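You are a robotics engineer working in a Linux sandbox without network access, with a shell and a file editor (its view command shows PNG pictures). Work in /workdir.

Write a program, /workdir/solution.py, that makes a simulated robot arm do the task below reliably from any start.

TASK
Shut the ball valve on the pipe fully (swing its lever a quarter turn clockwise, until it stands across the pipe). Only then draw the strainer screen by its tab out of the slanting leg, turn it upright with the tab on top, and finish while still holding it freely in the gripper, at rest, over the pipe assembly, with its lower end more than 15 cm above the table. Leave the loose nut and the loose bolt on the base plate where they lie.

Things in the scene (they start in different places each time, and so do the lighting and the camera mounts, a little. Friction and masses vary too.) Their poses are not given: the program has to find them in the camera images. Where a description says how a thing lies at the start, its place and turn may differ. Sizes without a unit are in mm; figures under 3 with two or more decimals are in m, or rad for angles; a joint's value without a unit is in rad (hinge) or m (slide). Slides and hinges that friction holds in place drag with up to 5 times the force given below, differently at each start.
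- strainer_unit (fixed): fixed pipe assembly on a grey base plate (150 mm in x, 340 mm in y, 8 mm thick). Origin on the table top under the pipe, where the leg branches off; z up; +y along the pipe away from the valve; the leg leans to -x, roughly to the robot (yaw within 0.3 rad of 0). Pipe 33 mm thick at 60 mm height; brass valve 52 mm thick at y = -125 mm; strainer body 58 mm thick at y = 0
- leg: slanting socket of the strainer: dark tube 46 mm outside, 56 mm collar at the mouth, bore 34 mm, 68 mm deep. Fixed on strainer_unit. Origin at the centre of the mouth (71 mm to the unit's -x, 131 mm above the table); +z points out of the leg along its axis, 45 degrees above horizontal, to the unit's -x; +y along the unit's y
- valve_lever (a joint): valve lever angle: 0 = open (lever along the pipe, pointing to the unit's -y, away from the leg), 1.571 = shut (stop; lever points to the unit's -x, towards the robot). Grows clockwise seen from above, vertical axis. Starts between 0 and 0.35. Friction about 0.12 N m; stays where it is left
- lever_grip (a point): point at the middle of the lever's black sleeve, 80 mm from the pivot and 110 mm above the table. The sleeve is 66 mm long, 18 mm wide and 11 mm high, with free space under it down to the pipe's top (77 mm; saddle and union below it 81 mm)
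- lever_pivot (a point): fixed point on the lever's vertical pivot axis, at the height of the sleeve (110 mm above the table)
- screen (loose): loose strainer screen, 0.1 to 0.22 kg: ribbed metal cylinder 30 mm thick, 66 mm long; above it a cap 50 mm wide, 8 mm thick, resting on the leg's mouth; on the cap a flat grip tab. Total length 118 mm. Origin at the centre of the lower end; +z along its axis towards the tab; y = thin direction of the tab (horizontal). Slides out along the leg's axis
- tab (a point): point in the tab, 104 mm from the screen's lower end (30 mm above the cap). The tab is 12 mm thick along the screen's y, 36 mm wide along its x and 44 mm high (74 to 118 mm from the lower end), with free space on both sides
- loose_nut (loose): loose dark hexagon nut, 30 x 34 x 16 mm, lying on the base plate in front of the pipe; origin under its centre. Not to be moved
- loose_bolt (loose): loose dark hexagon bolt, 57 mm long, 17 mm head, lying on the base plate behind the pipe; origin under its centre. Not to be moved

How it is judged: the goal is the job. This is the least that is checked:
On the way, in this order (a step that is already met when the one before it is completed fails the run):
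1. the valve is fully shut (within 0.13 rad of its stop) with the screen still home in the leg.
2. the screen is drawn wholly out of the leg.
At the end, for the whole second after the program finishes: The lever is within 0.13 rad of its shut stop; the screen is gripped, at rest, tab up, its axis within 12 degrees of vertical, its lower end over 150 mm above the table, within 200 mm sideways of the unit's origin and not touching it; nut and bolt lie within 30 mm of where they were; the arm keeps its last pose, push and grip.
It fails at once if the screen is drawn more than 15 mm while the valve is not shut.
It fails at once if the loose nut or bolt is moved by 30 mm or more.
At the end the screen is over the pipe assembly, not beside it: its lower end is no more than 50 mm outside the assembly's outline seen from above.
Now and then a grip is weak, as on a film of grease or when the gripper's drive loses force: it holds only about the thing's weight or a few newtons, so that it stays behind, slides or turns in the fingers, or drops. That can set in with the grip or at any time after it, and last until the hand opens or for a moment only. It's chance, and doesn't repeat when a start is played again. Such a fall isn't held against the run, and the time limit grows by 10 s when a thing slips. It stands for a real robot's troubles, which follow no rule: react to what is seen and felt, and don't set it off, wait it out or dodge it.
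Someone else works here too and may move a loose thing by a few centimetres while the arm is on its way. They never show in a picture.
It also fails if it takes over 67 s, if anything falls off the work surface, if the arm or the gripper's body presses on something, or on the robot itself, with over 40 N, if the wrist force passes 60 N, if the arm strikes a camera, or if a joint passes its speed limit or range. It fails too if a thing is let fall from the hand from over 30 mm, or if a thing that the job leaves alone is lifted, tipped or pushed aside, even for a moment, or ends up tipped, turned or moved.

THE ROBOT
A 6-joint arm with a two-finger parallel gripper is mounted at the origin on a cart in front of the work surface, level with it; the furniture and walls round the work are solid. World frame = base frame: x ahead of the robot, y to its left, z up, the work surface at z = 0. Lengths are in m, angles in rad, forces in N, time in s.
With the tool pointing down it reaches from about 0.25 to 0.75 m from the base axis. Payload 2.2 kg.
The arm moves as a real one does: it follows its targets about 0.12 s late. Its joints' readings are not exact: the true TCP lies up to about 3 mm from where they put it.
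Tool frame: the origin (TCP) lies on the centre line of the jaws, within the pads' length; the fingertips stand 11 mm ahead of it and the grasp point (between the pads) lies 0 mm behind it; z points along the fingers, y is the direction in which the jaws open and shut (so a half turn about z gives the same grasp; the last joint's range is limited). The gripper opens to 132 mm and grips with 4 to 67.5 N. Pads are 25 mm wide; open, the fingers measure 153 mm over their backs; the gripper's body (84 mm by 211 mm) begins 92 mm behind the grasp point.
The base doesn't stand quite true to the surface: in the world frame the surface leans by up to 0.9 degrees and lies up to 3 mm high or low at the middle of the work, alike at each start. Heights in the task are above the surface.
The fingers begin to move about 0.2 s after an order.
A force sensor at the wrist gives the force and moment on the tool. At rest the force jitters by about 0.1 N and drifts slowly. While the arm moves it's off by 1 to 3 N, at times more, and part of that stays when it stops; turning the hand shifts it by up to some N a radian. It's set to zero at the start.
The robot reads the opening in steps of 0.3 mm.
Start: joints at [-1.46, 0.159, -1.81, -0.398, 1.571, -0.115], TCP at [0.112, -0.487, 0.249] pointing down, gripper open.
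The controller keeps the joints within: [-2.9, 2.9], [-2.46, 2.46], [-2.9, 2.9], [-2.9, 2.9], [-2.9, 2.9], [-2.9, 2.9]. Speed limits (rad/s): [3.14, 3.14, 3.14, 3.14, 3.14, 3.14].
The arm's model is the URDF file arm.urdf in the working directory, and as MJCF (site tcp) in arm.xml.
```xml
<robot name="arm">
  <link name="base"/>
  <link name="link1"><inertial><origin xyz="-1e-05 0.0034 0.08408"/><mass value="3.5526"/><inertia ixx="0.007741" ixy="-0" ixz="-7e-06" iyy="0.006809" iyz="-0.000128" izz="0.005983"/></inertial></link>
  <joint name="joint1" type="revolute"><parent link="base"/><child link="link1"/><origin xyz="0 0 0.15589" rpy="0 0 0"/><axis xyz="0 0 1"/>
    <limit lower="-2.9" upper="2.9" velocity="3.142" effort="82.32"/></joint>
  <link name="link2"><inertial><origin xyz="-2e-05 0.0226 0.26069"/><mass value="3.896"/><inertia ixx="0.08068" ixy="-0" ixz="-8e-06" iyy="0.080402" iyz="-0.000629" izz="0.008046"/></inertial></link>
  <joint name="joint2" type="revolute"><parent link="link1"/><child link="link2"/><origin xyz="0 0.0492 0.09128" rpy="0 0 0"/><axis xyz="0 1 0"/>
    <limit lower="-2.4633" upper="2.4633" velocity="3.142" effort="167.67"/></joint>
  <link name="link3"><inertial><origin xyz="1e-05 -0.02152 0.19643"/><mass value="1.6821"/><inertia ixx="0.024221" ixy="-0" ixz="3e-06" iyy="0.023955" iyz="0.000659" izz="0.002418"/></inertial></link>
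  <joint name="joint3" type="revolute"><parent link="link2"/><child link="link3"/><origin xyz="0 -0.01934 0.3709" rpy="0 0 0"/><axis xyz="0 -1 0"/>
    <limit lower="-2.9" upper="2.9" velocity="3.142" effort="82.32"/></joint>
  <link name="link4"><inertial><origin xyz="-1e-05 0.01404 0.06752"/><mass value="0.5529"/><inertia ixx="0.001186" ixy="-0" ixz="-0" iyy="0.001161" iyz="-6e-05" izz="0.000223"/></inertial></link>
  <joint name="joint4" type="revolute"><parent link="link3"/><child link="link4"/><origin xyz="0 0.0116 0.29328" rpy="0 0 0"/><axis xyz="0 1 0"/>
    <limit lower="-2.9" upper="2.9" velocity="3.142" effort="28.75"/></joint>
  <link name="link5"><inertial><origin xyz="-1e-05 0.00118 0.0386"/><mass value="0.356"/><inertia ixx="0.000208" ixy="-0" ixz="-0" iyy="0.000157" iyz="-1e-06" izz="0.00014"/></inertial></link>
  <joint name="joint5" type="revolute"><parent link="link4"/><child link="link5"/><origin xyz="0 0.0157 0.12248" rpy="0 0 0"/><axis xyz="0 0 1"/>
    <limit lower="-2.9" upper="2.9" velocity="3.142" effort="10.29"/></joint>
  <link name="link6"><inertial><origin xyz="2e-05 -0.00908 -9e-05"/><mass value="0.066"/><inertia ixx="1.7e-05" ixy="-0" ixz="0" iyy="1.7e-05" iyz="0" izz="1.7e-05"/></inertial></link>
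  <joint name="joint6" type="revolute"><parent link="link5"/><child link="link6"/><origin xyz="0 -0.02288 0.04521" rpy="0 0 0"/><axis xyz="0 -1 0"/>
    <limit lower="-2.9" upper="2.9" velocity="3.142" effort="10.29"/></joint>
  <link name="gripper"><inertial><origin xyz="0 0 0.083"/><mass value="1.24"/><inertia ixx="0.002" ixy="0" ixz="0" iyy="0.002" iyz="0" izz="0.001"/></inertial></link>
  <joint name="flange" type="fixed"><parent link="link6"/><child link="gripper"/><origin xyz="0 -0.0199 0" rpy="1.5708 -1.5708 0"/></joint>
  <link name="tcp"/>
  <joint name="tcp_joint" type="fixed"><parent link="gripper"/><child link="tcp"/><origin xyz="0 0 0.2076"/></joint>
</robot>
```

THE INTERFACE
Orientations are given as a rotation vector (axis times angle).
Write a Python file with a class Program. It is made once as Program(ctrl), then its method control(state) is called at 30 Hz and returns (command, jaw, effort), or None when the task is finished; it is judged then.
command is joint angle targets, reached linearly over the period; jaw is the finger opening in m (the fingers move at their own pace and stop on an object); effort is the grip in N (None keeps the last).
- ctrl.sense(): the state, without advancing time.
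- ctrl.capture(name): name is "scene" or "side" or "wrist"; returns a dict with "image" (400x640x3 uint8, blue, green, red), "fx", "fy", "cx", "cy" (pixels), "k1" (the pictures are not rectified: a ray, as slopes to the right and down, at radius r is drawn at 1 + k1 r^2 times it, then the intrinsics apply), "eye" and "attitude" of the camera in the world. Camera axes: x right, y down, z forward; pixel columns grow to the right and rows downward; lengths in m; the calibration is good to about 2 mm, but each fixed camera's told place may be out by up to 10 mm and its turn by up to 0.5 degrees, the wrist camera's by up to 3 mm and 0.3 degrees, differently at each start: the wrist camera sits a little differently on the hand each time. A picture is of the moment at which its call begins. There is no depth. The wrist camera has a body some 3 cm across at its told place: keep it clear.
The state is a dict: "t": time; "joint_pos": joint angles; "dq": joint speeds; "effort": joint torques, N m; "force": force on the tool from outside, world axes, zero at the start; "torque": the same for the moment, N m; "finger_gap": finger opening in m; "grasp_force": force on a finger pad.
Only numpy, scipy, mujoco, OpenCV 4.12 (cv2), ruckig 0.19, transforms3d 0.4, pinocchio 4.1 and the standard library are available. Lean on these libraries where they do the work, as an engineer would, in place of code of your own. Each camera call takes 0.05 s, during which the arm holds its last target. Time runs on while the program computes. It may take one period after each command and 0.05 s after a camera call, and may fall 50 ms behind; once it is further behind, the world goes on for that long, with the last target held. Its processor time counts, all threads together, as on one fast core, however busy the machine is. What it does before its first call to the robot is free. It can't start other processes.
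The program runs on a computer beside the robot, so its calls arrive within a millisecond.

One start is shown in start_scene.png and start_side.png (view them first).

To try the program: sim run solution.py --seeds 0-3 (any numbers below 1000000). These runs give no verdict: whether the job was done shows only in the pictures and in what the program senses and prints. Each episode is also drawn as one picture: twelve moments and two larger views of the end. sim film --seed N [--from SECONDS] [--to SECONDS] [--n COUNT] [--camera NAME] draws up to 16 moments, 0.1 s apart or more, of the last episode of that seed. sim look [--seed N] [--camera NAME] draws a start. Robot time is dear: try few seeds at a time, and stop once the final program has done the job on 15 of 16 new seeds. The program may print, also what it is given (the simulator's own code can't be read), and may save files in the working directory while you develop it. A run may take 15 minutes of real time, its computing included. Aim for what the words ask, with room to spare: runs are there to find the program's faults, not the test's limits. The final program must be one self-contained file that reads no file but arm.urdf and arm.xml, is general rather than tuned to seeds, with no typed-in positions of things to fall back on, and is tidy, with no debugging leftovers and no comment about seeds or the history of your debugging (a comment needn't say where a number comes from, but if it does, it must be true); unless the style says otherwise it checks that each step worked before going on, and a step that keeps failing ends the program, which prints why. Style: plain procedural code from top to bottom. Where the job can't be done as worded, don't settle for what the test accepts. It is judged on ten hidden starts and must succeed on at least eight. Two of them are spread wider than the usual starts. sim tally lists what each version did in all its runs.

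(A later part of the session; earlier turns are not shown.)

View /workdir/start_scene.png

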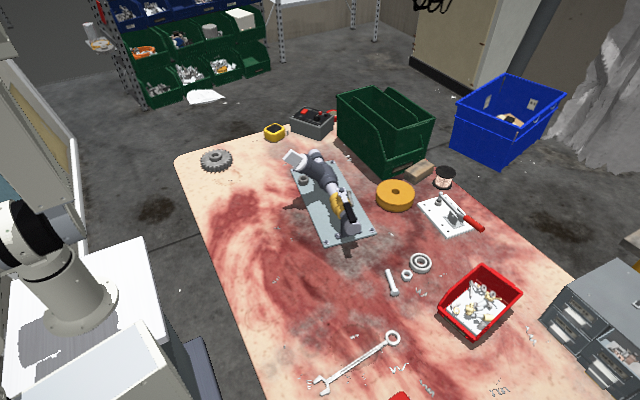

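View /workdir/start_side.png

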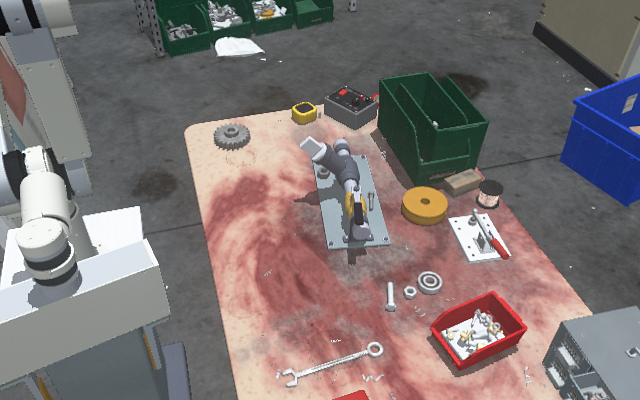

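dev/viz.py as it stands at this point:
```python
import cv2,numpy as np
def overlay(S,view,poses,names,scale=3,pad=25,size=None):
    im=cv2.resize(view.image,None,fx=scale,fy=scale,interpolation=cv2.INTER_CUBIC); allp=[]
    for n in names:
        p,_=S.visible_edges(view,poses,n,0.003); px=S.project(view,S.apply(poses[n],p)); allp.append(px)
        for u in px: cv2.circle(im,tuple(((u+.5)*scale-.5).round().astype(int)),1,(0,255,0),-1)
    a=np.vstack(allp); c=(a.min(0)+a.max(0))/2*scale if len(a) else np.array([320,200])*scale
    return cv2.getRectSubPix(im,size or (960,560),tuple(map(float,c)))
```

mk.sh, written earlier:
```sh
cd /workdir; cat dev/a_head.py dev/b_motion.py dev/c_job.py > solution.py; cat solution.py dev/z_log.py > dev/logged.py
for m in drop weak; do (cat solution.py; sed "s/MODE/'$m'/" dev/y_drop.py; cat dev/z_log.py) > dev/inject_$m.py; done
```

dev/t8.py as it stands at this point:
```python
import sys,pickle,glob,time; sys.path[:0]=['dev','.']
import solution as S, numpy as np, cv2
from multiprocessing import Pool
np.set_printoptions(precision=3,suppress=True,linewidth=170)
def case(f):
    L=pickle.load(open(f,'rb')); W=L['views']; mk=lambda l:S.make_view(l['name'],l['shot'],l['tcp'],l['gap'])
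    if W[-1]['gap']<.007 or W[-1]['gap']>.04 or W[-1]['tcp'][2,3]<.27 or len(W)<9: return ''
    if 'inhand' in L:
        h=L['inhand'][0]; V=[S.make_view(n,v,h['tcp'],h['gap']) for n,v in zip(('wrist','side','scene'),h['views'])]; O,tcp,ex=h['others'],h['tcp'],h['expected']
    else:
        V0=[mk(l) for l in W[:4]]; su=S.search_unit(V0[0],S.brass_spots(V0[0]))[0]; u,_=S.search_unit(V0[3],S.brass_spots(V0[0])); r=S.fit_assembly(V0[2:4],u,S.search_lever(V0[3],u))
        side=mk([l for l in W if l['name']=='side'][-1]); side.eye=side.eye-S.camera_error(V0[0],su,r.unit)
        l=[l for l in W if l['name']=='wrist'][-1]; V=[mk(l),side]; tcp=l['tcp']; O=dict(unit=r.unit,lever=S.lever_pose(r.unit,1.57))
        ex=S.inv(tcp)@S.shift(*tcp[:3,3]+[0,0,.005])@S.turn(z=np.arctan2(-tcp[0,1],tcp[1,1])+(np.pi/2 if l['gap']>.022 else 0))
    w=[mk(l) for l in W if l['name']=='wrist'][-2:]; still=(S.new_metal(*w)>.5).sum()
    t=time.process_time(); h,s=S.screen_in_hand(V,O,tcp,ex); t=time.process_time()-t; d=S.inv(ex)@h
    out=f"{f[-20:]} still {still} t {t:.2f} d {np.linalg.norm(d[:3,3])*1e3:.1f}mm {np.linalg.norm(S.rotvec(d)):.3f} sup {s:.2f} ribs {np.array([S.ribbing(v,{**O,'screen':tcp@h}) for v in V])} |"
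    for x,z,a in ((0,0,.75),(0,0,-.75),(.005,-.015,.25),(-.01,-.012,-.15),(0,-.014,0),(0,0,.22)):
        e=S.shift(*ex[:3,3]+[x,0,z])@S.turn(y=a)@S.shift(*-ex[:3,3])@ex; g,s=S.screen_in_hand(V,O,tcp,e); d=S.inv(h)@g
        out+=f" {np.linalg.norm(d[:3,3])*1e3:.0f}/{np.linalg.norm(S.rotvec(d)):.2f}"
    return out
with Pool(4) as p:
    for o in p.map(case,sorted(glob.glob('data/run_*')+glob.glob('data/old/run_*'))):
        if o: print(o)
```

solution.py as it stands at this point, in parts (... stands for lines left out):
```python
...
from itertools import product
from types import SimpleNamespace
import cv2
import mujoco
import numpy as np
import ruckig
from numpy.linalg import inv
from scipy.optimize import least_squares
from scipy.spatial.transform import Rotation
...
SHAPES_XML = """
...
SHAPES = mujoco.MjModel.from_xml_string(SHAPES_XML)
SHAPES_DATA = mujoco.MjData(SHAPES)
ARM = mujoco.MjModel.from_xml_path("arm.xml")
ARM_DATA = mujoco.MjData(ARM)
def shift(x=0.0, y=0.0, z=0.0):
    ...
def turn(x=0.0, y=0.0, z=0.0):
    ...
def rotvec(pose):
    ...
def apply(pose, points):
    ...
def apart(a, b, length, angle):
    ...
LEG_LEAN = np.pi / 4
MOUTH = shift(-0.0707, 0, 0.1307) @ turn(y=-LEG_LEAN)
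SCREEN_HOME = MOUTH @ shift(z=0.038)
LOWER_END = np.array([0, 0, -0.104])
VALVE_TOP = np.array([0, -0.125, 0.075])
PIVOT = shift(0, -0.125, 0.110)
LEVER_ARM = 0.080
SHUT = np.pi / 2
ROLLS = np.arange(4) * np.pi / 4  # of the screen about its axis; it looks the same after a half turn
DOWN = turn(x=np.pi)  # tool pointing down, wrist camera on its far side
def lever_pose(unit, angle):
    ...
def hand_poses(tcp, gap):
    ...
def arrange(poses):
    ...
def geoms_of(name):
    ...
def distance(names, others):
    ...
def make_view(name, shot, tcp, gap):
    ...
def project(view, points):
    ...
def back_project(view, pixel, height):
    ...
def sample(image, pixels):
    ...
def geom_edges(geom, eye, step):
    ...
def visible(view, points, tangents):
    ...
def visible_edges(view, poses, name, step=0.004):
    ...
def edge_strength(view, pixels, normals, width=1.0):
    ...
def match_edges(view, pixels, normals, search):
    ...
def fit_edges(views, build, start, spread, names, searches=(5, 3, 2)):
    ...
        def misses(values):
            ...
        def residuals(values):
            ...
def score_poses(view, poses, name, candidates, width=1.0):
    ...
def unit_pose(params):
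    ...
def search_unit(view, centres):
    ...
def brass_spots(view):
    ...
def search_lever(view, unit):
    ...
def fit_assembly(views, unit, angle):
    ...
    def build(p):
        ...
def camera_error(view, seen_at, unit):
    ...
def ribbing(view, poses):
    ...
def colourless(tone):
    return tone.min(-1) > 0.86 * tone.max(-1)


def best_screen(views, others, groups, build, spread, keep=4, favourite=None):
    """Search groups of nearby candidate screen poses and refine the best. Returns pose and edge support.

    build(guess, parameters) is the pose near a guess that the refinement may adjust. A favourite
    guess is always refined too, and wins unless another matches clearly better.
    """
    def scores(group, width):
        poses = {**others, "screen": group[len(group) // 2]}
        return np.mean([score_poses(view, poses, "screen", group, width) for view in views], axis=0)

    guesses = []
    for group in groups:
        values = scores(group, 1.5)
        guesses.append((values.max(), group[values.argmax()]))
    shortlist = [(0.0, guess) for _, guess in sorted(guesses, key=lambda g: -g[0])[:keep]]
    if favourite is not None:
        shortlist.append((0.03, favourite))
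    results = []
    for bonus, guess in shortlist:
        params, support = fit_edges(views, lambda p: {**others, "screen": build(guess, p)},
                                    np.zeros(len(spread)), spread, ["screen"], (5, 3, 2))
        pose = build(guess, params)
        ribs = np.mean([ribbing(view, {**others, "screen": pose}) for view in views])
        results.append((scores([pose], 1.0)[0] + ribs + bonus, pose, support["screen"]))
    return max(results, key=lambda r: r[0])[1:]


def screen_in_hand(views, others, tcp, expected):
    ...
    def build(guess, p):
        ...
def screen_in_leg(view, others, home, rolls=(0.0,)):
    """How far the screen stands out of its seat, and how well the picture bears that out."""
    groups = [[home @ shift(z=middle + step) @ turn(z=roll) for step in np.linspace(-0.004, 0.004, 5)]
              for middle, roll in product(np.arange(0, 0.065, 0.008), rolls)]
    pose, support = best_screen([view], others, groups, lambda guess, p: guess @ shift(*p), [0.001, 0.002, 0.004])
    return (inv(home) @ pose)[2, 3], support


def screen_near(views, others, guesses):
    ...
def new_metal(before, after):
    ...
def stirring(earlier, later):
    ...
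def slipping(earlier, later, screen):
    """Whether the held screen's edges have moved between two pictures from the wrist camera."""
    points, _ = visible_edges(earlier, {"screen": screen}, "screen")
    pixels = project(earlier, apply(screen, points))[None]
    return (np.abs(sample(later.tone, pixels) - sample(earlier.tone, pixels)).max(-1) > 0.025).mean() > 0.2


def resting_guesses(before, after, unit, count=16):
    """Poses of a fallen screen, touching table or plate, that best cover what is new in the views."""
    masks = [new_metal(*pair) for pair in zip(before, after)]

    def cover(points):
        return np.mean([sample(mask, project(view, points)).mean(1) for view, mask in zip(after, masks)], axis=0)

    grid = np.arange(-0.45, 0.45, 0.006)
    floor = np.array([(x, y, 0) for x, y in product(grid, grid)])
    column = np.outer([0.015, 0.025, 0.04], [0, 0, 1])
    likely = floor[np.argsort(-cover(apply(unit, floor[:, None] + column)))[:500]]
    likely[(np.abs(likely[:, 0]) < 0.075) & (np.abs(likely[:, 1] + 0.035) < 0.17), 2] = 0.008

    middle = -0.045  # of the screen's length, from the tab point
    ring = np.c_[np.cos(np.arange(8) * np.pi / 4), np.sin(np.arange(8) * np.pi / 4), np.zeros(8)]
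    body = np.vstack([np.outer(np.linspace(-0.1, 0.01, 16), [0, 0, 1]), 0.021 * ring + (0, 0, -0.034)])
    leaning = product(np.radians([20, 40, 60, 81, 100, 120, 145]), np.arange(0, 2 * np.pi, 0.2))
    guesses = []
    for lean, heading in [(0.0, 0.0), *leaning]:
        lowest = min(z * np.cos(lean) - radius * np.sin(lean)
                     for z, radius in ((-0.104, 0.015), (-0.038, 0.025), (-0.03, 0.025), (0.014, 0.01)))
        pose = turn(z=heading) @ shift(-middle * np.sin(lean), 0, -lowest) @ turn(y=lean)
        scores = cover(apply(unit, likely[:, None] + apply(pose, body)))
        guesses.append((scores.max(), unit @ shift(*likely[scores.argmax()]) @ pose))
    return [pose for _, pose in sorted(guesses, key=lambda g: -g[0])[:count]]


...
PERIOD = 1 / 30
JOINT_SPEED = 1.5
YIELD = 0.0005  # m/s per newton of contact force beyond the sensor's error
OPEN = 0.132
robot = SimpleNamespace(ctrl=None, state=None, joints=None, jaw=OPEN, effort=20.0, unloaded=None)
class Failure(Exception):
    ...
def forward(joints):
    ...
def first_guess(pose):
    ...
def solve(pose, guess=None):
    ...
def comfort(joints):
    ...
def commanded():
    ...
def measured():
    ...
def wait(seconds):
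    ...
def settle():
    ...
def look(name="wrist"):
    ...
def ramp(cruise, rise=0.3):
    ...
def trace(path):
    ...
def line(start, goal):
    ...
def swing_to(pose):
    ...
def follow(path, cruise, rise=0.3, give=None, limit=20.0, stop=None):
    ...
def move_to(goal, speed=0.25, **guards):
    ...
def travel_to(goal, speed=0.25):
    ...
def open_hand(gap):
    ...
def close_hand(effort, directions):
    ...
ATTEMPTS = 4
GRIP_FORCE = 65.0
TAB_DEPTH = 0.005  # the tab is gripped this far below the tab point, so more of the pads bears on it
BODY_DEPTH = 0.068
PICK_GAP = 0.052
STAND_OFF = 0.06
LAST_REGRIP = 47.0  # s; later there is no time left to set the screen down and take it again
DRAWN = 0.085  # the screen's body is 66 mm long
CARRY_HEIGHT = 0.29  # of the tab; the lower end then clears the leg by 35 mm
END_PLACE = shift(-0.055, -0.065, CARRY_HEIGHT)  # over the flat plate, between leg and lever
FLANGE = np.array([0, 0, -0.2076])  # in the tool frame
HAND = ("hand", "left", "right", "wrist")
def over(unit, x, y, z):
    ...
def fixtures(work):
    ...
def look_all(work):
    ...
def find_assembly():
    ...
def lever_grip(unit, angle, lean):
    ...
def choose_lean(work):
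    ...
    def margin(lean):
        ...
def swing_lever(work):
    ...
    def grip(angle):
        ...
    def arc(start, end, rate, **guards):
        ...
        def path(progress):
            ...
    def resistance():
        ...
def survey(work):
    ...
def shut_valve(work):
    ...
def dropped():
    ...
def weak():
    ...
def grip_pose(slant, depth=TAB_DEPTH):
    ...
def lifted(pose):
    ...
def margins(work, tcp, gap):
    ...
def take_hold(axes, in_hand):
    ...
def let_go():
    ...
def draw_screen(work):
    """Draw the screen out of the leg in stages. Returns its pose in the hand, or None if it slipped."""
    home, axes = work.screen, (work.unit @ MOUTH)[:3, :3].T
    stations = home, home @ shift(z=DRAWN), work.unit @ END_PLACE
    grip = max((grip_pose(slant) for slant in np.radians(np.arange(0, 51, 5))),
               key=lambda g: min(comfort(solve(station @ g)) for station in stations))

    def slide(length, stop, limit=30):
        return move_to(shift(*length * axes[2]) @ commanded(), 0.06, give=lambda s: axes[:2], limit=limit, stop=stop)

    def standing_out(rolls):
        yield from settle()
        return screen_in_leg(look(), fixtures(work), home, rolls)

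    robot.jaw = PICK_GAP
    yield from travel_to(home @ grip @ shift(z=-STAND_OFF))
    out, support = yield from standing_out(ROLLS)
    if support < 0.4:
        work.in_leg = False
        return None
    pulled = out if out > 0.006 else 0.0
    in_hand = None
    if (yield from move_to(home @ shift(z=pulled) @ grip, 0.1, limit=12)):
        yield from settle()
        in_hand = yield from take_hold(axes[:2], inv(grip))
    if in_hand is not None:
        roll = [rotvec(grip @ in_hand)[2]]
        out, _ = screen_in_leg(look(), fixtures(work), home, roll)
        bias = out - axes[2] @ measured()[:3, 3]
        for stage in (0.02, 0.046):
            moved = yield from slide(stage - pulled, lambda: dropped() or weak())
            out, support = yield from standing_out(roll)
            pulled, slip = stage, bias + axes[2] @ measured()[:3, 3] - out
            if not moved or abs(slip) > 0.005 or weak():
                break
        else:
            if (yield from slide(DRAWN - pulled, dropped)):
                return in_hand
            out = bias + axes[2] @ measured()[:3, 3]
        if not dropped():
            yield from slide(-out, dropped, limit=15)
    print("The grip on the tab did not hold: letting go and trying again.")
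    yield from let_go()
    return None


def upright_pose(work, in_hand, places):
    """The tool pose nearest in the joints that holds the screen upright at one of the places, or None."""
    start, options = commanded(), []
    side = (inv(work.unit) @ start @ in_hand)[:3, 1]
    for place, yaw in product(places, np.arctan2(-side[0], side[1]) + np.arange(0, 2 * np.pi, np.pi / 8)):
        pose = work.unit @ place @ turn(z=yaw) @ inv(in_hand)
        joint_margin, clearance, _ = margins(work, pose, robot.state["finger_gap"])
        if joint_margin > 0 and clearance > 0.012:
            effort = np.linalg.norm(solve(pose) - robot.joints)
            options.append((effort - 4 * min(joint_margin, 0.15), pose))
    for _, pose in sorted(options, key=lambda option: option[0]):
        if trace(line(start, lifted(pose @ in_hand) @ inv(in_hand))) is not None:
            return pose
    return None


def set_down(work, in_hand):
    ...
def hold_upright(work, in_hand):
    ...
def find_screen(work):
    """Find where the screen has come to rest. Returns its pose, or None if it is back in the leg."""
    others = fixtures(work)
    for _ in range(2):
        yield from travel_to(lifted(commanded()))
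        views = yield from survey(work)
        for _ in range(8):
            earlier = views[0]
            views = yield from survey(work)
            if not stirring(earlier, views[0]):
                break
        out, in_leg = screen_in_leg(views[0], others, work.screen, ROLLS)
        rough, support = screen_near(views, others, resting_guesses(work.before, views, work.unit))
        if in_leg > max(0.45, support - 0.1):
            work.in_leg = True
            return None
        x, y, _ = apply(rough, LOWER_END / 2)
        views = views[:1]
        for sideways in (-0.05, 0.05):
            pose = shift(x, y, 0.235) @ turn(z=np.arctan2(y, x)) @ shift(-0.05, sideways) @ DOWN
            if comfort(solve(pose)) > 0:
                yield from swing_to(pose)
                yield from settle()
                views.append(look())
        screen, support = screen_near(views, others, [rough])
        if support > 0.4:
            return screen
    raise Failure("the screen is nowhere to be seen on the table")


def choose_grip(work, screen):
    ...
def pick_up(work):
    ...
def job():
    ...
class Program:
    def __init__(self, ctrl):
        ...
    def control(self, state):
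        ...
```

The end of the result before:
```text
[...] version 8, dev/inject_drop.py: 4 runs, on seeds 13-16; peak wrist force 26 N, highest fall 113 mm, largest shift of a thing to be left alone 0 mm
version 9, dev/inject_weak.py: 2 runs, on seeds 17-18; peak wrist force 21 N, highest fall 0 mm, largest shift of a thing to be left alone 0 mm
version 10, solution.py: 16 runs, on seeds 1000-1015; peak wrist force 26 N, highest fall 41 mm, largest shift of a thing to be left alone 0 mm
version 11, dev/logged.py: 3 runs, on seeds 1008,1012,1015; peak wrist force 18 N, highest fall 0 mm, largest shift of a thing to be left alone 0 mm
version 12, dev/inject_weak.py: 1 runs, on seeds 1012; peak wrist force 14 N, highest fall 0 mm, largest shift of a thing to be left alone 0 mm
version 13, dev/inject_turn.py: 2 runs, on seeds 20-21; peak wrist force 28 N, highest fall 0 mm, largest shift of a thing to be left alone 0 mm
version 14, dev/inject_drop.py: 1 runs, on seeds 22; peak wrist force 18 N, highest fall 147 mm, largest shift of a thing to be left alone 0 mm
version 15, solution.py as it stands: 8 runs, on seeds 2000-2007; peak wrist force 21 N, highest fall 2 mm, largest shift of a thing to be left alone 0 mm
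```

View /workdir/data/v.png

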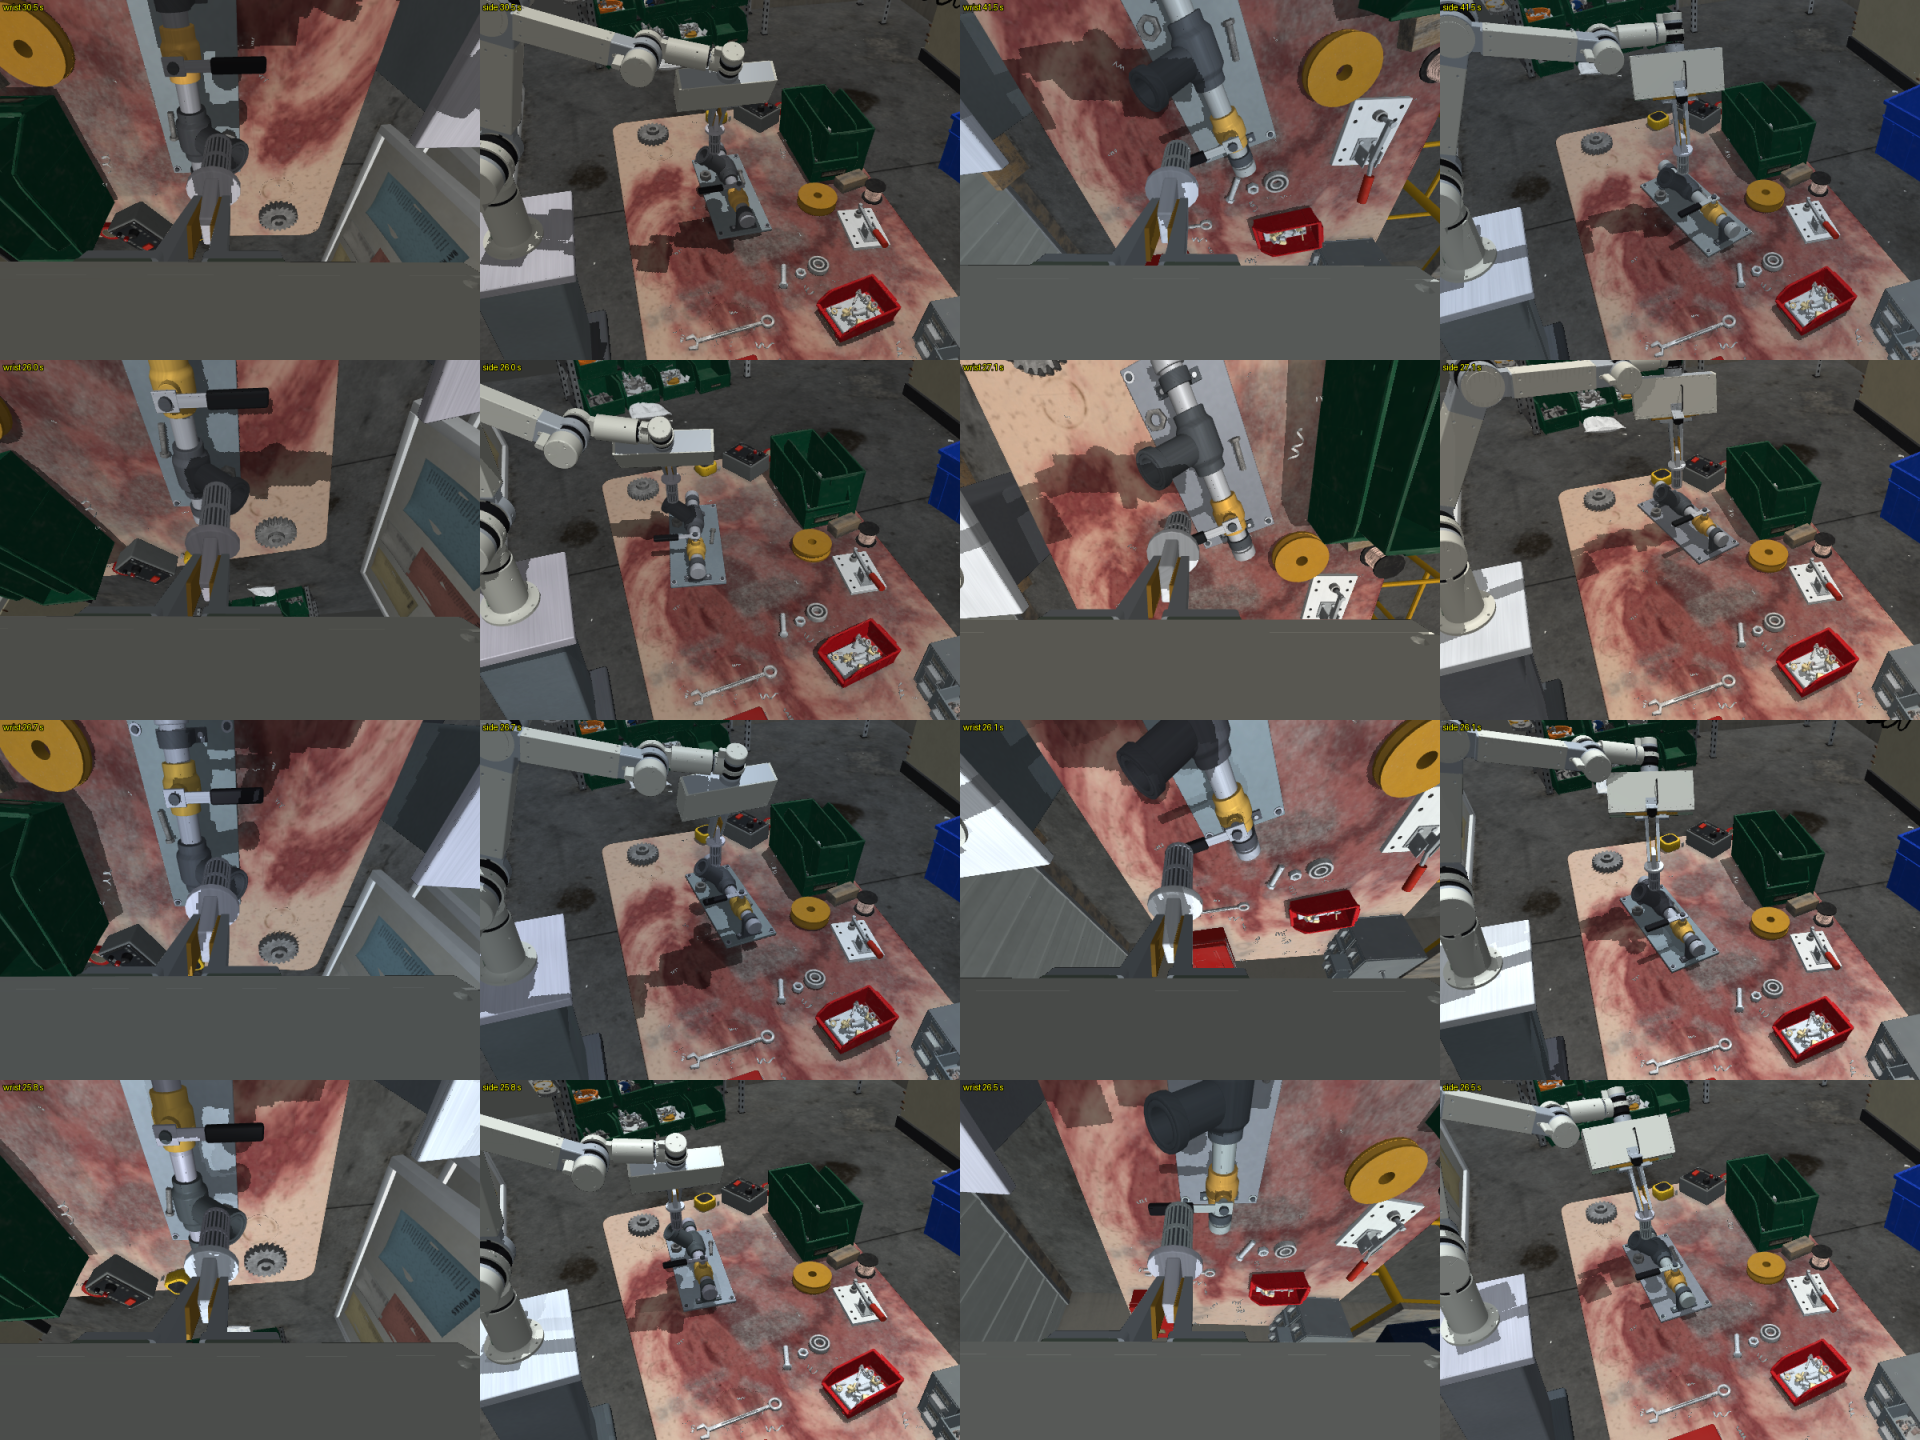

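```bash
cd /workdir; sim film --seed 2001 --from 17.5 --to 29.5 --n 16 --camera wrist; cp pics/$(ls -t pics | head -1) data/f1.png
cat >> dev/z_log.py <<'E'
_sil = screen_in_leg
def screen_in_leg(view, others, home, rolls=(0.0,)):
    r = _sil(view, others, home, rolls)
    _LOG.setdefault("leg", []).append(dict(i=len(_LOG["views"]) - 1, others=others, home=home, rolls=rolls, r=r))
    print("leg", robot.state["t"], r, home[:3, 2] @ (measured() - home)[:3, 3], robot.state["grasp_force"]); return r
E
sh dev/mk.sh; mv data/run_* data/old; sim run dev/logged.py --seeds 2001
```

View /workdir/data/f1.png

```text
picture: /workdir/pics/part_3_2001.png
seed 2001: ran (43.18 s, 4.09 s of it while the program computed)
  peaks (forces smoothed over 0.04 s; joint_speed as a share of its limit): {'wrist_N': 16.26, 'joint_speed': 0.48}
  printed:
    Valve shut: lever seen at 1.576 rad.
    leg 15.7167 (np.float64(-0.006811722638242618), np.float64(0.7383177570093458)) 0.04958345429364148 0.0
    leg 18.0333 (np.float64(-0.0043322565170026694), np.float64(0.6212121212121212)) -0.004749735723976272 64.90591406822205
    leg 19.0833 (np.float64(0.005071589164242579), np.float64(0.5568181818181818)) 0.012458082482849523 64.9217426776886
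    The grip on the tab did not hold: letting go and trying again.
    leg 21.6333 (np.float64(-0.006664074503833467), np.float64(0.5185185185185185)) 0.04959670895796936 0.0
    leg 23.95 (np.float64(-0.0041140566690975044), np.float64(0.6818181818181818)) -0.004770378594813759 64.83925580978394
    leg 25.0 (np.float64(0.006560894051300448), np.float64(0.5340909090909091)) 0.012512397055714011 64.85602855682373
    The grip on the tab did not hold: letting go and trying again.
    leg 27.6167 (np.float64(-0.005928636062376674), np.float64(0.5277777777777778)) 0.04965103276885361 0.0
    leg 29.9833 (np.float64(-0.004226115208323472), np.float64(0.6119402985074627)) -0.004797006744457412 64.93625521659851
    leg 31.0333 (np.float64(0.008320385628146881), np.float64(0.48314606741573035)) 0.012520300037672774 64.9543046951294
    leg 32.1833 (np.float64(0.0424002925502813), np.float64(0.75)) 0.04058298288562482 64.93794322013855
    inhand 35.6 [-0.0024  0.0023 -0.0009] [ 0.     -0.1286  0.    ] 0.6461538461538462 64.93800759315491
    inhand 37.4083 [0.0055 0.0003 0.0005] [-0.      0.1918 -0.    ] 0.7009803921568627 64.93788242340088
    The screen has shifted in the fingers: correcting and looking again.
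    inhand 39.3083 [-0.0035 -0.0001 -0.0025] [ 0.     -0.0683 -0.    ] 0.7095115681233933 64.93796110153198
    inhand 40.9667 [ 0. -0.  0.] [-0.     -0.0043 -0.    ] 0.7537688442211056 64.93786454200745
    Done: screen held 0.7 degrees from upright, its lower end 186 mm above the table.
    data/run_22432172_0.2640.pkl
seed 2001 drawn, picture: /workdir/pics/film_60_2001.png
1 run
```

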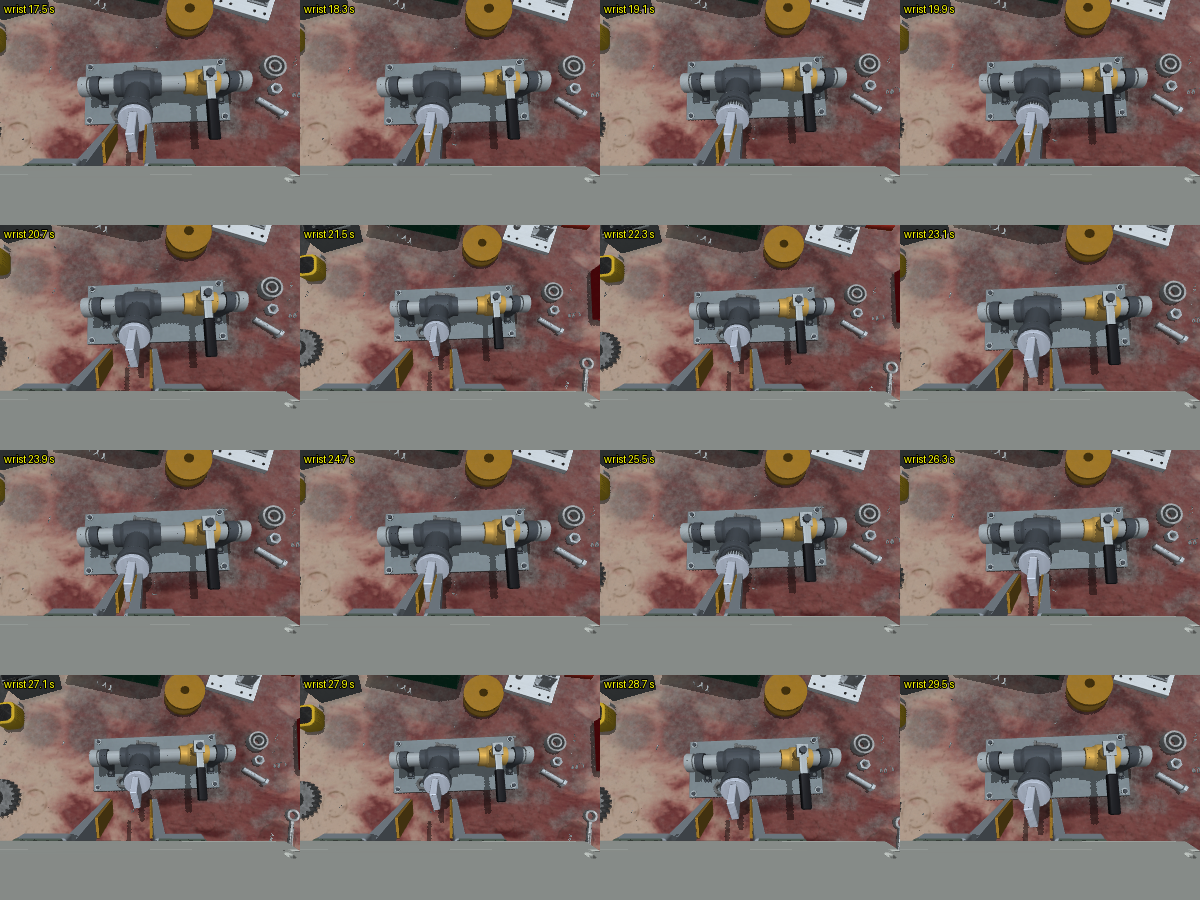

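```bash
cd /workdir; cat > dev/t10.py <<'E'
import sys,pickle,glob,time; sys.path[:0]=['dev','.']
import solution as S, numpy as np, cv2
from viz import overlay
L=pickle.load(open(glob.glob('data/run_*')[0],'rb')); W=L['views']; mk=lambda l:S.make_view(l['name'],l['shot'],l['tcp'],l['gap'])
a=[];b=[]
for k in (0,1,2,7,8,9):
    h=L['leg'][k]; a.append(overlay(S,mk(W[h['i']]),{**h['others'],'screen':h['home']@S.shift(z=h['r'][0])},['screen'],scale=4,size=(320,440)))
print(S.inv(h['others']['unit']@S.SCREEN_HOME)@h['home'])
i=[k for k,l in enumerate(W) if l['name']=='side' and l['t']>34][0]; tcp=W[i-1]['tcp']
sc=S.shift(*tcp[:3,3]+[0,0,.005])@S.turn(z=np.arctan2(-tcp[0,1],tcp[1,1])); V=[mk(l) for l in W[i-1:i+2]]
for k in (0,1):
    v=mk(W[k]); V[k+1].eye=V[k+1].eye-S.camera_error(v,S.search_unit(v,S.brass_spots(v))[0],h['others']['unit'])
r,_=S.screen_in_hand(V,h['others'],tcp,S.inv(tcp)@sc); print(S.rotvec(S.inv(sc)@tcp@r))
for p in (sc,tcp@r): b+=[overlay(S,v,{**h['others'],'screen':p},['screen'],scale=3 if k==0 else 5,size=(320,440)) for k,v in enumerate(V)]
cv2.imwrite('data/v.png',np.vstack([np.hstack(a),np.hstack(b)]))
E
python3 dev/t10.py
```

View /workdir/data/v.png

```text
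[[ 9.99119724e-01  4.19496870e-02 -8.77981911e-17 -6.42413273e-04]
 [-4.19496870e-02  9.99119724e-01 -2.56453328e-17  3.62341033e-04]
 [-1.83666445e-17  3.15326745e-18  1.00000000e+00  1.31855635e-03]
 [ 0.00000000e+00  0.00000000e+00  0.00000000e+00  1.00000000e+00]]
[ 9.41397784e-18  1.92764893e-02 -1.84260071e-04]
```

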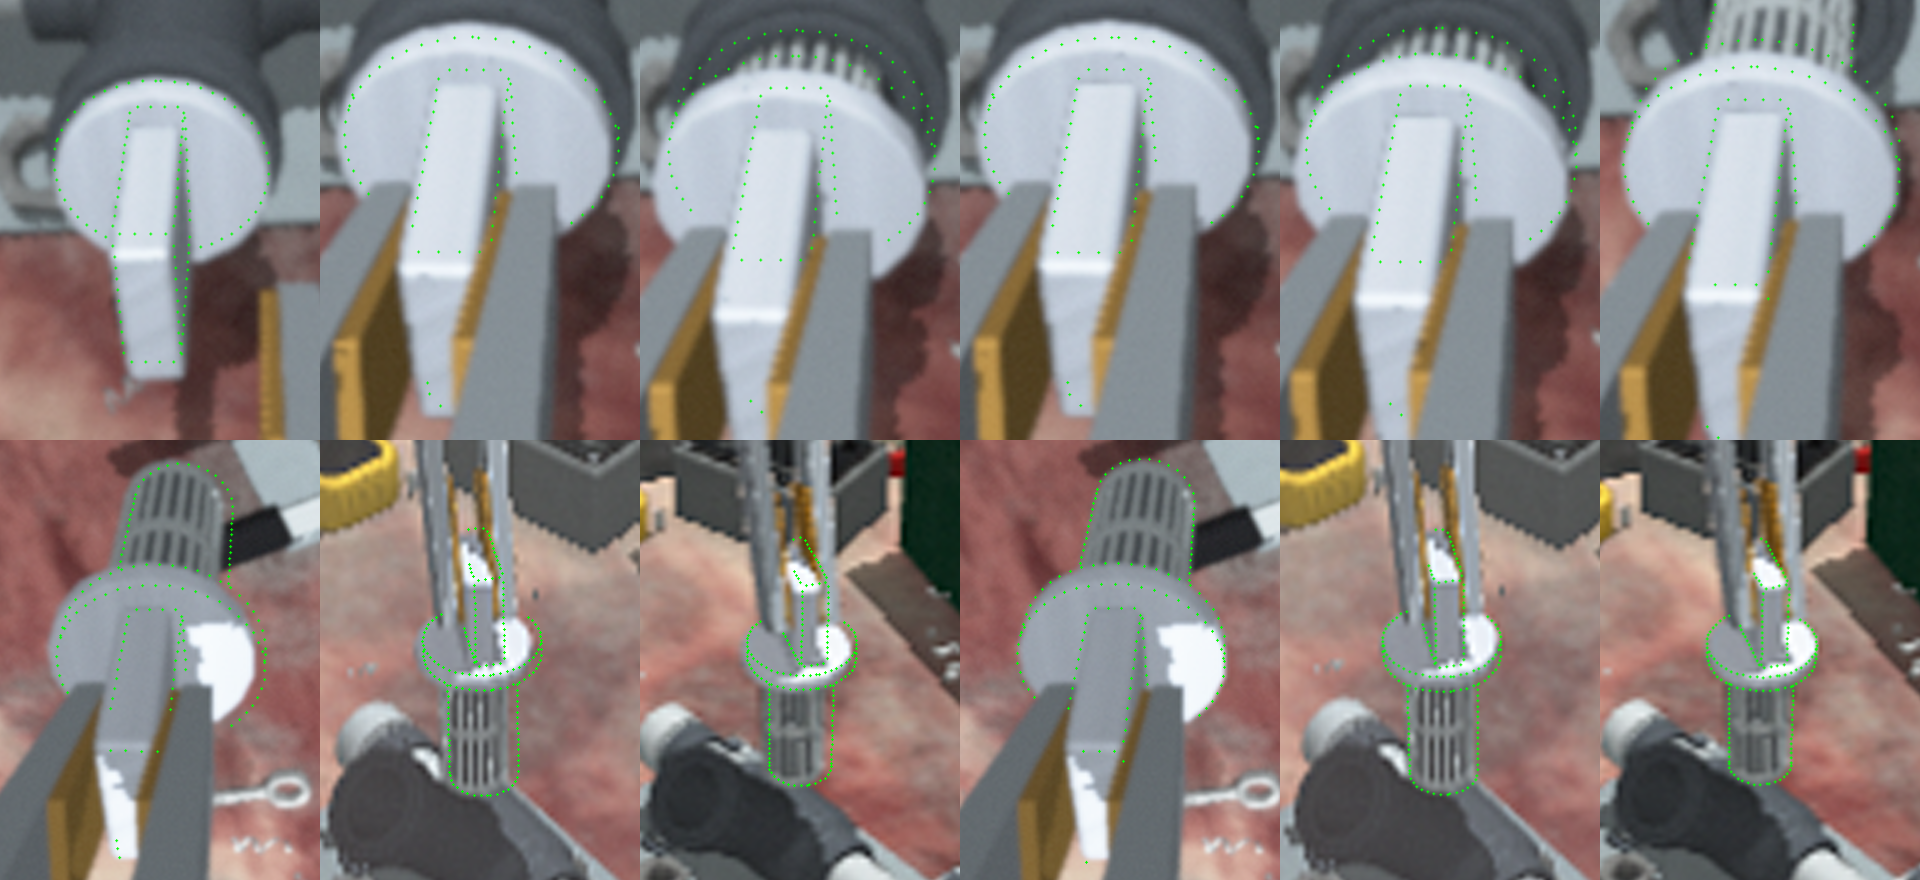

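```bash
cd /workdir; python3 - <<'E'
s=open('dev/a_head.py').read()
def rep(a,b):
    global s
    assert a in s,a
    s=s.replace(a,b)
rep('''def resting_guesses''','''def slid_by(earlier, later, screen):
    """How far the screen has slid along its axis out of the hand between two wrist pictures."""
    points, normals = visible_edges(earlier, {"screen": screen}, "screen", step=0.002)
    on_top = points[:, 2] > -0.039  # cap and tab; the body may be hidden in the leg
    points, normals = points[on_top], normals[on_top]
    across = np.arange(-5, 6)[:, None] * normals[:, None]

    def profiles(view, slide):
        pixels = project(earlier, apply(screen @ shift(z=-slide), points))
        strength = edge_strength(view, pixels[:, None] + across, normals)
        return strength - strength.mean(1, keepdims=True)

    reference = profiles(earlier, 0)
    return max(np.arange(-0.004, 0.035, 0.001), key=lambda slide: (reference * profiles(later, slide)).sum())


def resting_guesses''')
rep('''    build(guess, parameters) is the pose near a guess that the refinement may adjust. A favourite
    guess is always refined too, and wins unless another matches clearly better.
''','''    build(guess, parameters) is the pose near a guess: three shifts, then any turns. A favourite
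    guess is always tried too, shifted but not turned, and wins unless another matches clearly better.
''')
rep('''    shortlist = [(0.0, guess) for _, guess in sorted(guesses, key=lambda g: -g[0])[:keep]]
    if favourite is not None:
        shortlist.append((0.03, favourite))
    results = []
    for bonus, guess in shortlist:
        params, support = fit_edges(views, lambda p: {**others, "screen": build(guess, p)},
                                    np.zeros(len(spread)), spread, ["screen"], (5, 3, 2))
        pose = build(guess, params)
''','''    shortlist = [(0.0, guess, 1.0) for _, guess in sorted(guesses, key=lambda g: -g[0])[:keep]]
    if favourite is not None:
        shortlist.append((0.03, favourite, np.arange(len(spread)) < 3))
    results = []
    for bonus, guess, free in shortlist:
        params, support = fit_edges(views, lambda p: {**others, "screen": build(guess, p * free)},
                                    np.zeros(len(spread)), spread, ["screen"], (5, 3, 2))
        pose = build(guess, params * free)
''')
rep('''def screen_in_leg(view, others, home, rolls=(0.0,)):''','''def screen_in_leg(view, others, home):''')
rep("product(np.arange(0, 0.065, 0.008), rolls)","product(np.arange(0, 0.065, 0.008), ROLLS)")
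open('dev/a_head.py','w').write(s)

s=open('dev/c_job.py').read()
a=s.index("    def standing_out"); b=s.index('    print("The grip on the tab did not hold')
s=s[:a]+'''    def pulled():
        return axes[2] @ (commanded() - home @ grip)[:3, 3]

    robot.jaw = PICK_GAP
    yield from travel_to(home @ grip @ shift(z=-STAND_OFF))
    yield from settle()
    out, support = screen_in_leg(look(), fixtures(work), home)
    if support < 0.35:
        work.in_leg = False
        return None
    in_hand = None
    if (yield from move_to(home @ shift(z=out if out > 0.011 else 0) @ grip, 0.1, limit=12)):
        yield from settle()
        in_hand = yield from take_hold(axes[:2], inv(grip))
    if in_hand is not None:
        screen, gripped = measured() @ in_hand, look()
        for stage in (0.02, 0.046):
            moved = yield from slide(stage - pulled(), lambda: dropped() or weak())
            yield from settle()
            slip = slid_by(gripped, look(), screen)
            if not moved or slip > 0.0045 or dropped() or weak():
                break
        else:
            if (yield from slide(DRAWN - pulled(), dropped)):
                return in_hand
        if not dropped():
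            yield from slide(slip - pulled(), dropped, limit=15)
'''+s[b:]
rep("work.screen, ROLLS)","work.screen)")
rep("in_leg > max(0.45, support - 0.1)","in_leg > max(0.4, support - 0.1)")
rep('''            options.append((effort - 4 * min(joint_margin, 0.15), pose))''','''            askew = abs((inv(work.unit) @ pose)[0, 1])  # with the jaws along the pipe the fixed cameras see any tilt
            options.append((effort + 1.5 * askew - 6 * min(joint_margin, 0.15), pose))''')
rep('"""The tool pose nearest in the joints that holds','"""The handiest tool pose that holds')
open('dev/c_job.py','w').write(s)
s=open('dev/z_log.py').read()
s=s[:s.index("_sil =")]+'''_sb = slid_by
def slid_by(a, b, screen):
    r = _sb(a, b, screen); print("slid", robot.state["t"], round(r, 4), robot.state["grasp_force"]); return r
'''
open('dev/z_log.py','w').write(s)
E
sh dev/mk.sh; awk 'length>120' solution.py; cat > dev/t11.py <<'E'
import sys,pickle,glob,time; sys.path[:0]=['dev','.']
import solution as S, numpy as np, cv2
for f in sorted(glob.glob('data/run_*')+glob.glob('data/old/run_*')):
    W=[l for l in pickle.load(open(f,'rb'))['views'] if l['name']=='wrist']; mk=lambda l:S.make_view(l['name'],l['shot'],l['tcp'],l['gap']); out=[]
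    for k in range(1,len(W)):
        if W[k]['gap']<.02 and W[k-1]['gap']>.04 and W[k]['tcp'][2,3]<.17:
            tcp=W[k]['tcp']; sc=S.shift(*tcp[:3,3])@S.turn(z=np.arctan2(tcp[0,1],-tcp[1,1]))@S.turn(y=-np.pi/4)@S.shift(z=.005); a=mk(W[k])
            for l in W[k+1:k+3]:
                if l['gap']<.02:
                    b=mk(l); t=time.process_time(); r=S.slid_by(a,b,sc); t=time.process_time()-t
                    # stand-in for a slide: move only the screen's top in the later picture
                    sim=[]
                    for s in (.008,.018):
                        P=np.array([[x,y,z] for x in(-.02,.02) for y in(-.02,.02) for z in(-.03,)]); H=cv2.getPerspectiveTransform(S.project(a,S.apply(sc,P)).astype('f'),S.project(a,S.apply(sc@S.shift(z=-s),P)).astype('f'))
                        c=mk(l); w=cv2.warpPerspective(c.tone,H,(640,400)); c.tone[:228]=w[:228]; sim.append(round(S.slid_by(a,c,sc)*1e3))
                    out.append(f'{r*1e3:.0f}{sim}')
    if out: print(f[-20:],' '.join(out),round(t,3))
E
OMP_NUM_THREADS=1 python3 dev/t11.py
python3 - <<'E'
s=open('/workdir/dev/t8.py').read()
s=s.replace("(0,-.014,0),(0,0,.22))","(0,-.014,0),(0,0,.22),(0,0,-.15),(.003,.004,0),(-.004,-.003,0),(.004,-.004,0))").replace("ribs {np.array([S.ribbing(v,{**O,'screen':tcp@h}) for v in V])}","").replace("still {still} ","")
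open('/workdir/dev/t8.py','w').write(s)
E
OMP_NUM_THREADS=1 python3 dev/t8.py
```

```text
_20235309_0.2808.pkl 0[8, 18] 0[8, 18] 0.012
_20236112_0.2630.pkl 0[8, 18] 0[8, 18] 0.011
_20686194_0.2626.pkl 0[8, 19] 0[8, 19] 0.012
_20689462_0.2696.pkl 0[8, 18] 0[8, 18] 0.011
_20700429_0.2895.pkl 1[9, 19] 1[10, 20] 0.011
_20717269_0.2643.pkl 0[8, 18] 0[8, 18] 0.012
_20723743_0.2638.pkl 0[8, 18] 0[8, 18] 0.011
_20724022_0.2904.pkl 0[8, 18] 0[8, 18] 0.011
_20739023_0.2810.pkl 0[8, 18] 0[8, 18] 0.012
_20932312_0.2626.pkl 0[8, 19] 0[8, 19] 0.011
_21063447_0.2696.pkl 0[8, 18] 0[8, 18] 0.012
_21155092_0.2846.pkl 0[8, 18] 0[8, 18] 0.011
_21158089_0.2901.pkl 0[8, 18] 0[8, 18] 0.011
_21166893_0.2773.pkl 0[8, 18] 0[8, 18] 0.011
_21173196_0.2697.pkl 0[8, 18] 0[8, 18] 0.01
_21421798_0.2953.pkl 0[8, 18] 0[8, 18] 0.012
_21422550_0.2901.pkl 0[8, 18] 0[8, 18] 0.011
_21425691_0.2967.pkl 0[8, 18] 0[8, 18] 0.01
_21429534_0.2953.pkl 0[8, 18] 0[8, 18] 0.011
_21483743_0.2706.pkl 0[8, 18] 0[8, 18] 0.013
_21484374_0.2669.pkl 0[8, 18] 0[8, 18] 0.011
_21962122_0.2613.pkl 0[8, 18] 0[8, 18] 0.01
_21966237_0.2828.pkl 0[8, 18] 0[7, 17] 0.012
_21966792_0.2677.pkl 0[8, 18] 0[8, 18] 0.013
_22149859_0.2613.pkl 0[8, 18] 0[8, 18] 0.012
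_22186732_0.2791.pkl 0[8, 18] 0[8, 18] 0.013
_22188480_0.2817.pkl 0[8, 18] 0[8, 18] 0.011
_22250471_0.2685.pkl 0[8, 18] 0[8, 18] 0.011
_22432172_0.2640.pkl 0[8, 18] 0[8, 18] 0[8, 18] 0[8, 18] 0.01
_20235309_0.2808.pkl t 0.53 d 7.1mm 0.000 sup 0.71  | 0/0.00 0/0.00 0/0.00 0/0.00 0/0.00 0/0.00 0/0.00 0/0.00 0/0.00 0/0.00
_20236112_0.2630.pkl t 0.57 d 5.6mm 0.000 sup 0.67  | 1/0.01 1/0.01 1/0.02 1/0.01 1/0.01 1/0.01 1/0.01 0/0.00 1/0.01 0/0.00
_20686194_0.2626.pkl t 0.53 d 4.4mm 0.000 sup 0.50  | 0/0.01 0/0.01 1/0.01 0/0.01 4/0.00 2/0.01 6/0.15 0/0.00 0/0.01 0/0.00
_20689462_0.2696.pkl t 0.49 d 3.5mm 0.020 sup 0.78  | 0/0.00 0/0.00 0/0.00 0/0.00 0/0.00 0/0.00 0/0.00 1/0.02 1/0.02 0/0.00
_20700429_0.2895.pkl t 0.58 d 1.8mm 0.000 sup 0.76  | 0/0.01 0/0.01 0/0.01 0/0.01 0/0.01 2/0.03 0/0.01 0/0.00 0/0.01 0/0.00
_20717269_0.2643.pkl t 0.49 d 2.8mm 0.023 sup 0.76  | 1/0.03 1/0.03 1/0.02 1/0.02 1/0.01 0/0.00 1/0.03 1/0.02 2/0.02 1/0.02
_20723743_0.2638.pkl t 0.56 d 5.4mm 0.000 sup 0.76  | 1/0.01 1/0.01 1/0.01 1/0.01 0/0.00 0/0.01 1/0.01 0/0.00 1/0.01 0/0.00
_20724022_0.2904.pkl t 0.57 d 2.7mm 0.000 sup 0.75  | 4/0.13 4/0.13 1/0.01 0/0.00 1/0.00 0/0.01 4/0.15 0/0.00 0/0.00 0/0.00
_20739023_0.2810.pkl t 0.40 d 4.6mm 0.000 sup 0.53  | 2/0.05 2/0.05 14/0.00 4/0.05 13/0.00 2/0.05 2/0.05 0/0.00 2/0.05 3/0.00
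_20932312_0.2626.pkl t 0.42 d 1.1mm 0.000 sup 0.57  | 0/0.00 0/0.00 0/0.00 0/0.01 0/0.00 0/0.00 0/0.00 0/0.00 0/0.00 0/0.00
_21063447_0.2696.pkl t 0.54 d 2.9mm 0.000 sup 0.76  | 1/0.02 1/0.02 1/0.02 1/0.02 1/0.02 1/0.07 1/0.02 2/0.00 0/0.00 1/0.00
_21166893_0.2773.pkl t 0.43 d 2.2mm 0.000 sup 0.68  | 0/0.01 0/0.01 0/0.01 0/0.00 0/0.01 1/0.01 0/0.01 0/0.00 1/0.02 0/0.00
_21173196_0.2697.pkl t 0.50 d 4.8mm 0.050 sup 0.67  | 1/0.00 1/0.00 0/0.00 1/0.00 1/0.00 0/0.00 1/0.00 0/0.00 0/0.00 0/0.00
_21421798_0.2953.pkl t 0.43 d 4.8mm 0.077 sup 0.63  | 0/0.00 0/0.00 0/0.00 0/0.00 0/0.00 0/0.00 0/0.00 0/0.00 0/0.00 0/0.00
_21422550_0.2901.pkl t 0.35 d 1.6mm 0.000 sup 0.57  | 3/0.06 3/0.06 4/0.07 7/0.06 1/0.10 3/0.06 2/0.15 7/0.06 1/0.00 3/0.07
_21425691_0.2967.pkl t 0.35 d 1.8mm 0.000 sup 0.72  | 1/0.02 2/0.75 1/0.02 1/0.02 1/0.02 1/0.02 1/0.02 0/0.00 1/0.02 0/0.00
_21429534_0.2953.pkl t 0.54 d 3.7mm 0.024 sup 0.56  | 0/0.00 0/0.00 0/0.00 2/0.00 1/0.01 1/0.02 0/0.00 1/0.00 6/0.02 0/0.00
_21483743_0.2706.pkl t 0.50 d 0.6mm 0.000 sup 0.77  | 0/0.01 0/0.01 0/0.00 0/0.01 0/0.01 0/0.01 0/0.01 0/0.01 0/0.00 0/0.01
_21484374_0.2669.pkl t 0.52 d 5.3mm 0.078 sup 0.48  | 4/0.07 4/0.07 4/0.08 4/0.08 4/0.07 4/0.07 4/0.07 4/0.08 4/0.05 0/0.00
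_21962122_0.2613.pkl t 0.81 d 2.8mm 0.000 sup 0.57  | 1/0.01 1/0.01 1/0.01 1/0.01 1/0.01 0/0.00 1/0.01 3/0.00 1/0.00 0/0.00
_21966237_0.2828.pkl t 0.80 d 2.8mm 0.000 sup 0.67  | 0/0.03 0/0.03 1/0.02 0/0.01 1/0.01 1/0.01 0/0.03 0/0.01 0/0.00 1/0.01
_21966792_0.2677.pkl t 0.82 d 8.0mm 0.029 sup 0.54  | 0/0.02 0/0.02 0/0.01 4/0.06 3/0.03 0/0.00 0/0.02 0/0.00 2/0.03 0/0.00
_22149859_0.2613.pkl t 0.52 d 4.9mm 0.001 sup 0.64  | 0/0.00 0/0.00 1/0.00 1/0.00 0/0.00 0/0.00 0/0.00 0/0.00 0/0.00 1/0.00
_22186732_0.2791.pkl t 0.46 d 19.5mm 0.000 sup 0.73  | 1/0.06 1/0.06 1/0.03 2/0.05 1/0.03 1/0.06 1/0.06 0/0.00 0/0.02 1/0.04
_22188480_0.2817.pkl t 0.55 d 23.9mm 0.054 sup 0.60  | 0/0.00 0/0.00 14/0.04 6/0.02 6/0.03 0/0.00 0/0.00 0/0.00 3/0.07 3/0.06
_22250471_0.2685.pkl t 0.34 d 2.2mm 0.084 sup 0.61  | 1/0.11 1/0.11 2/0.04 1/0.11 4/0.08 1/0.11 4/0.07 1/0.11 1/0.11 0/0.00
_22432172_0.2640.pkl t 0.54 d 3.5mm 0.000 sup 0.73  | 0/0.01 0/0.01 1/0.02 1/0.01 1/0.01 1/0.01 0/0.01 0/0.00 1/0.01 0/0.00
```

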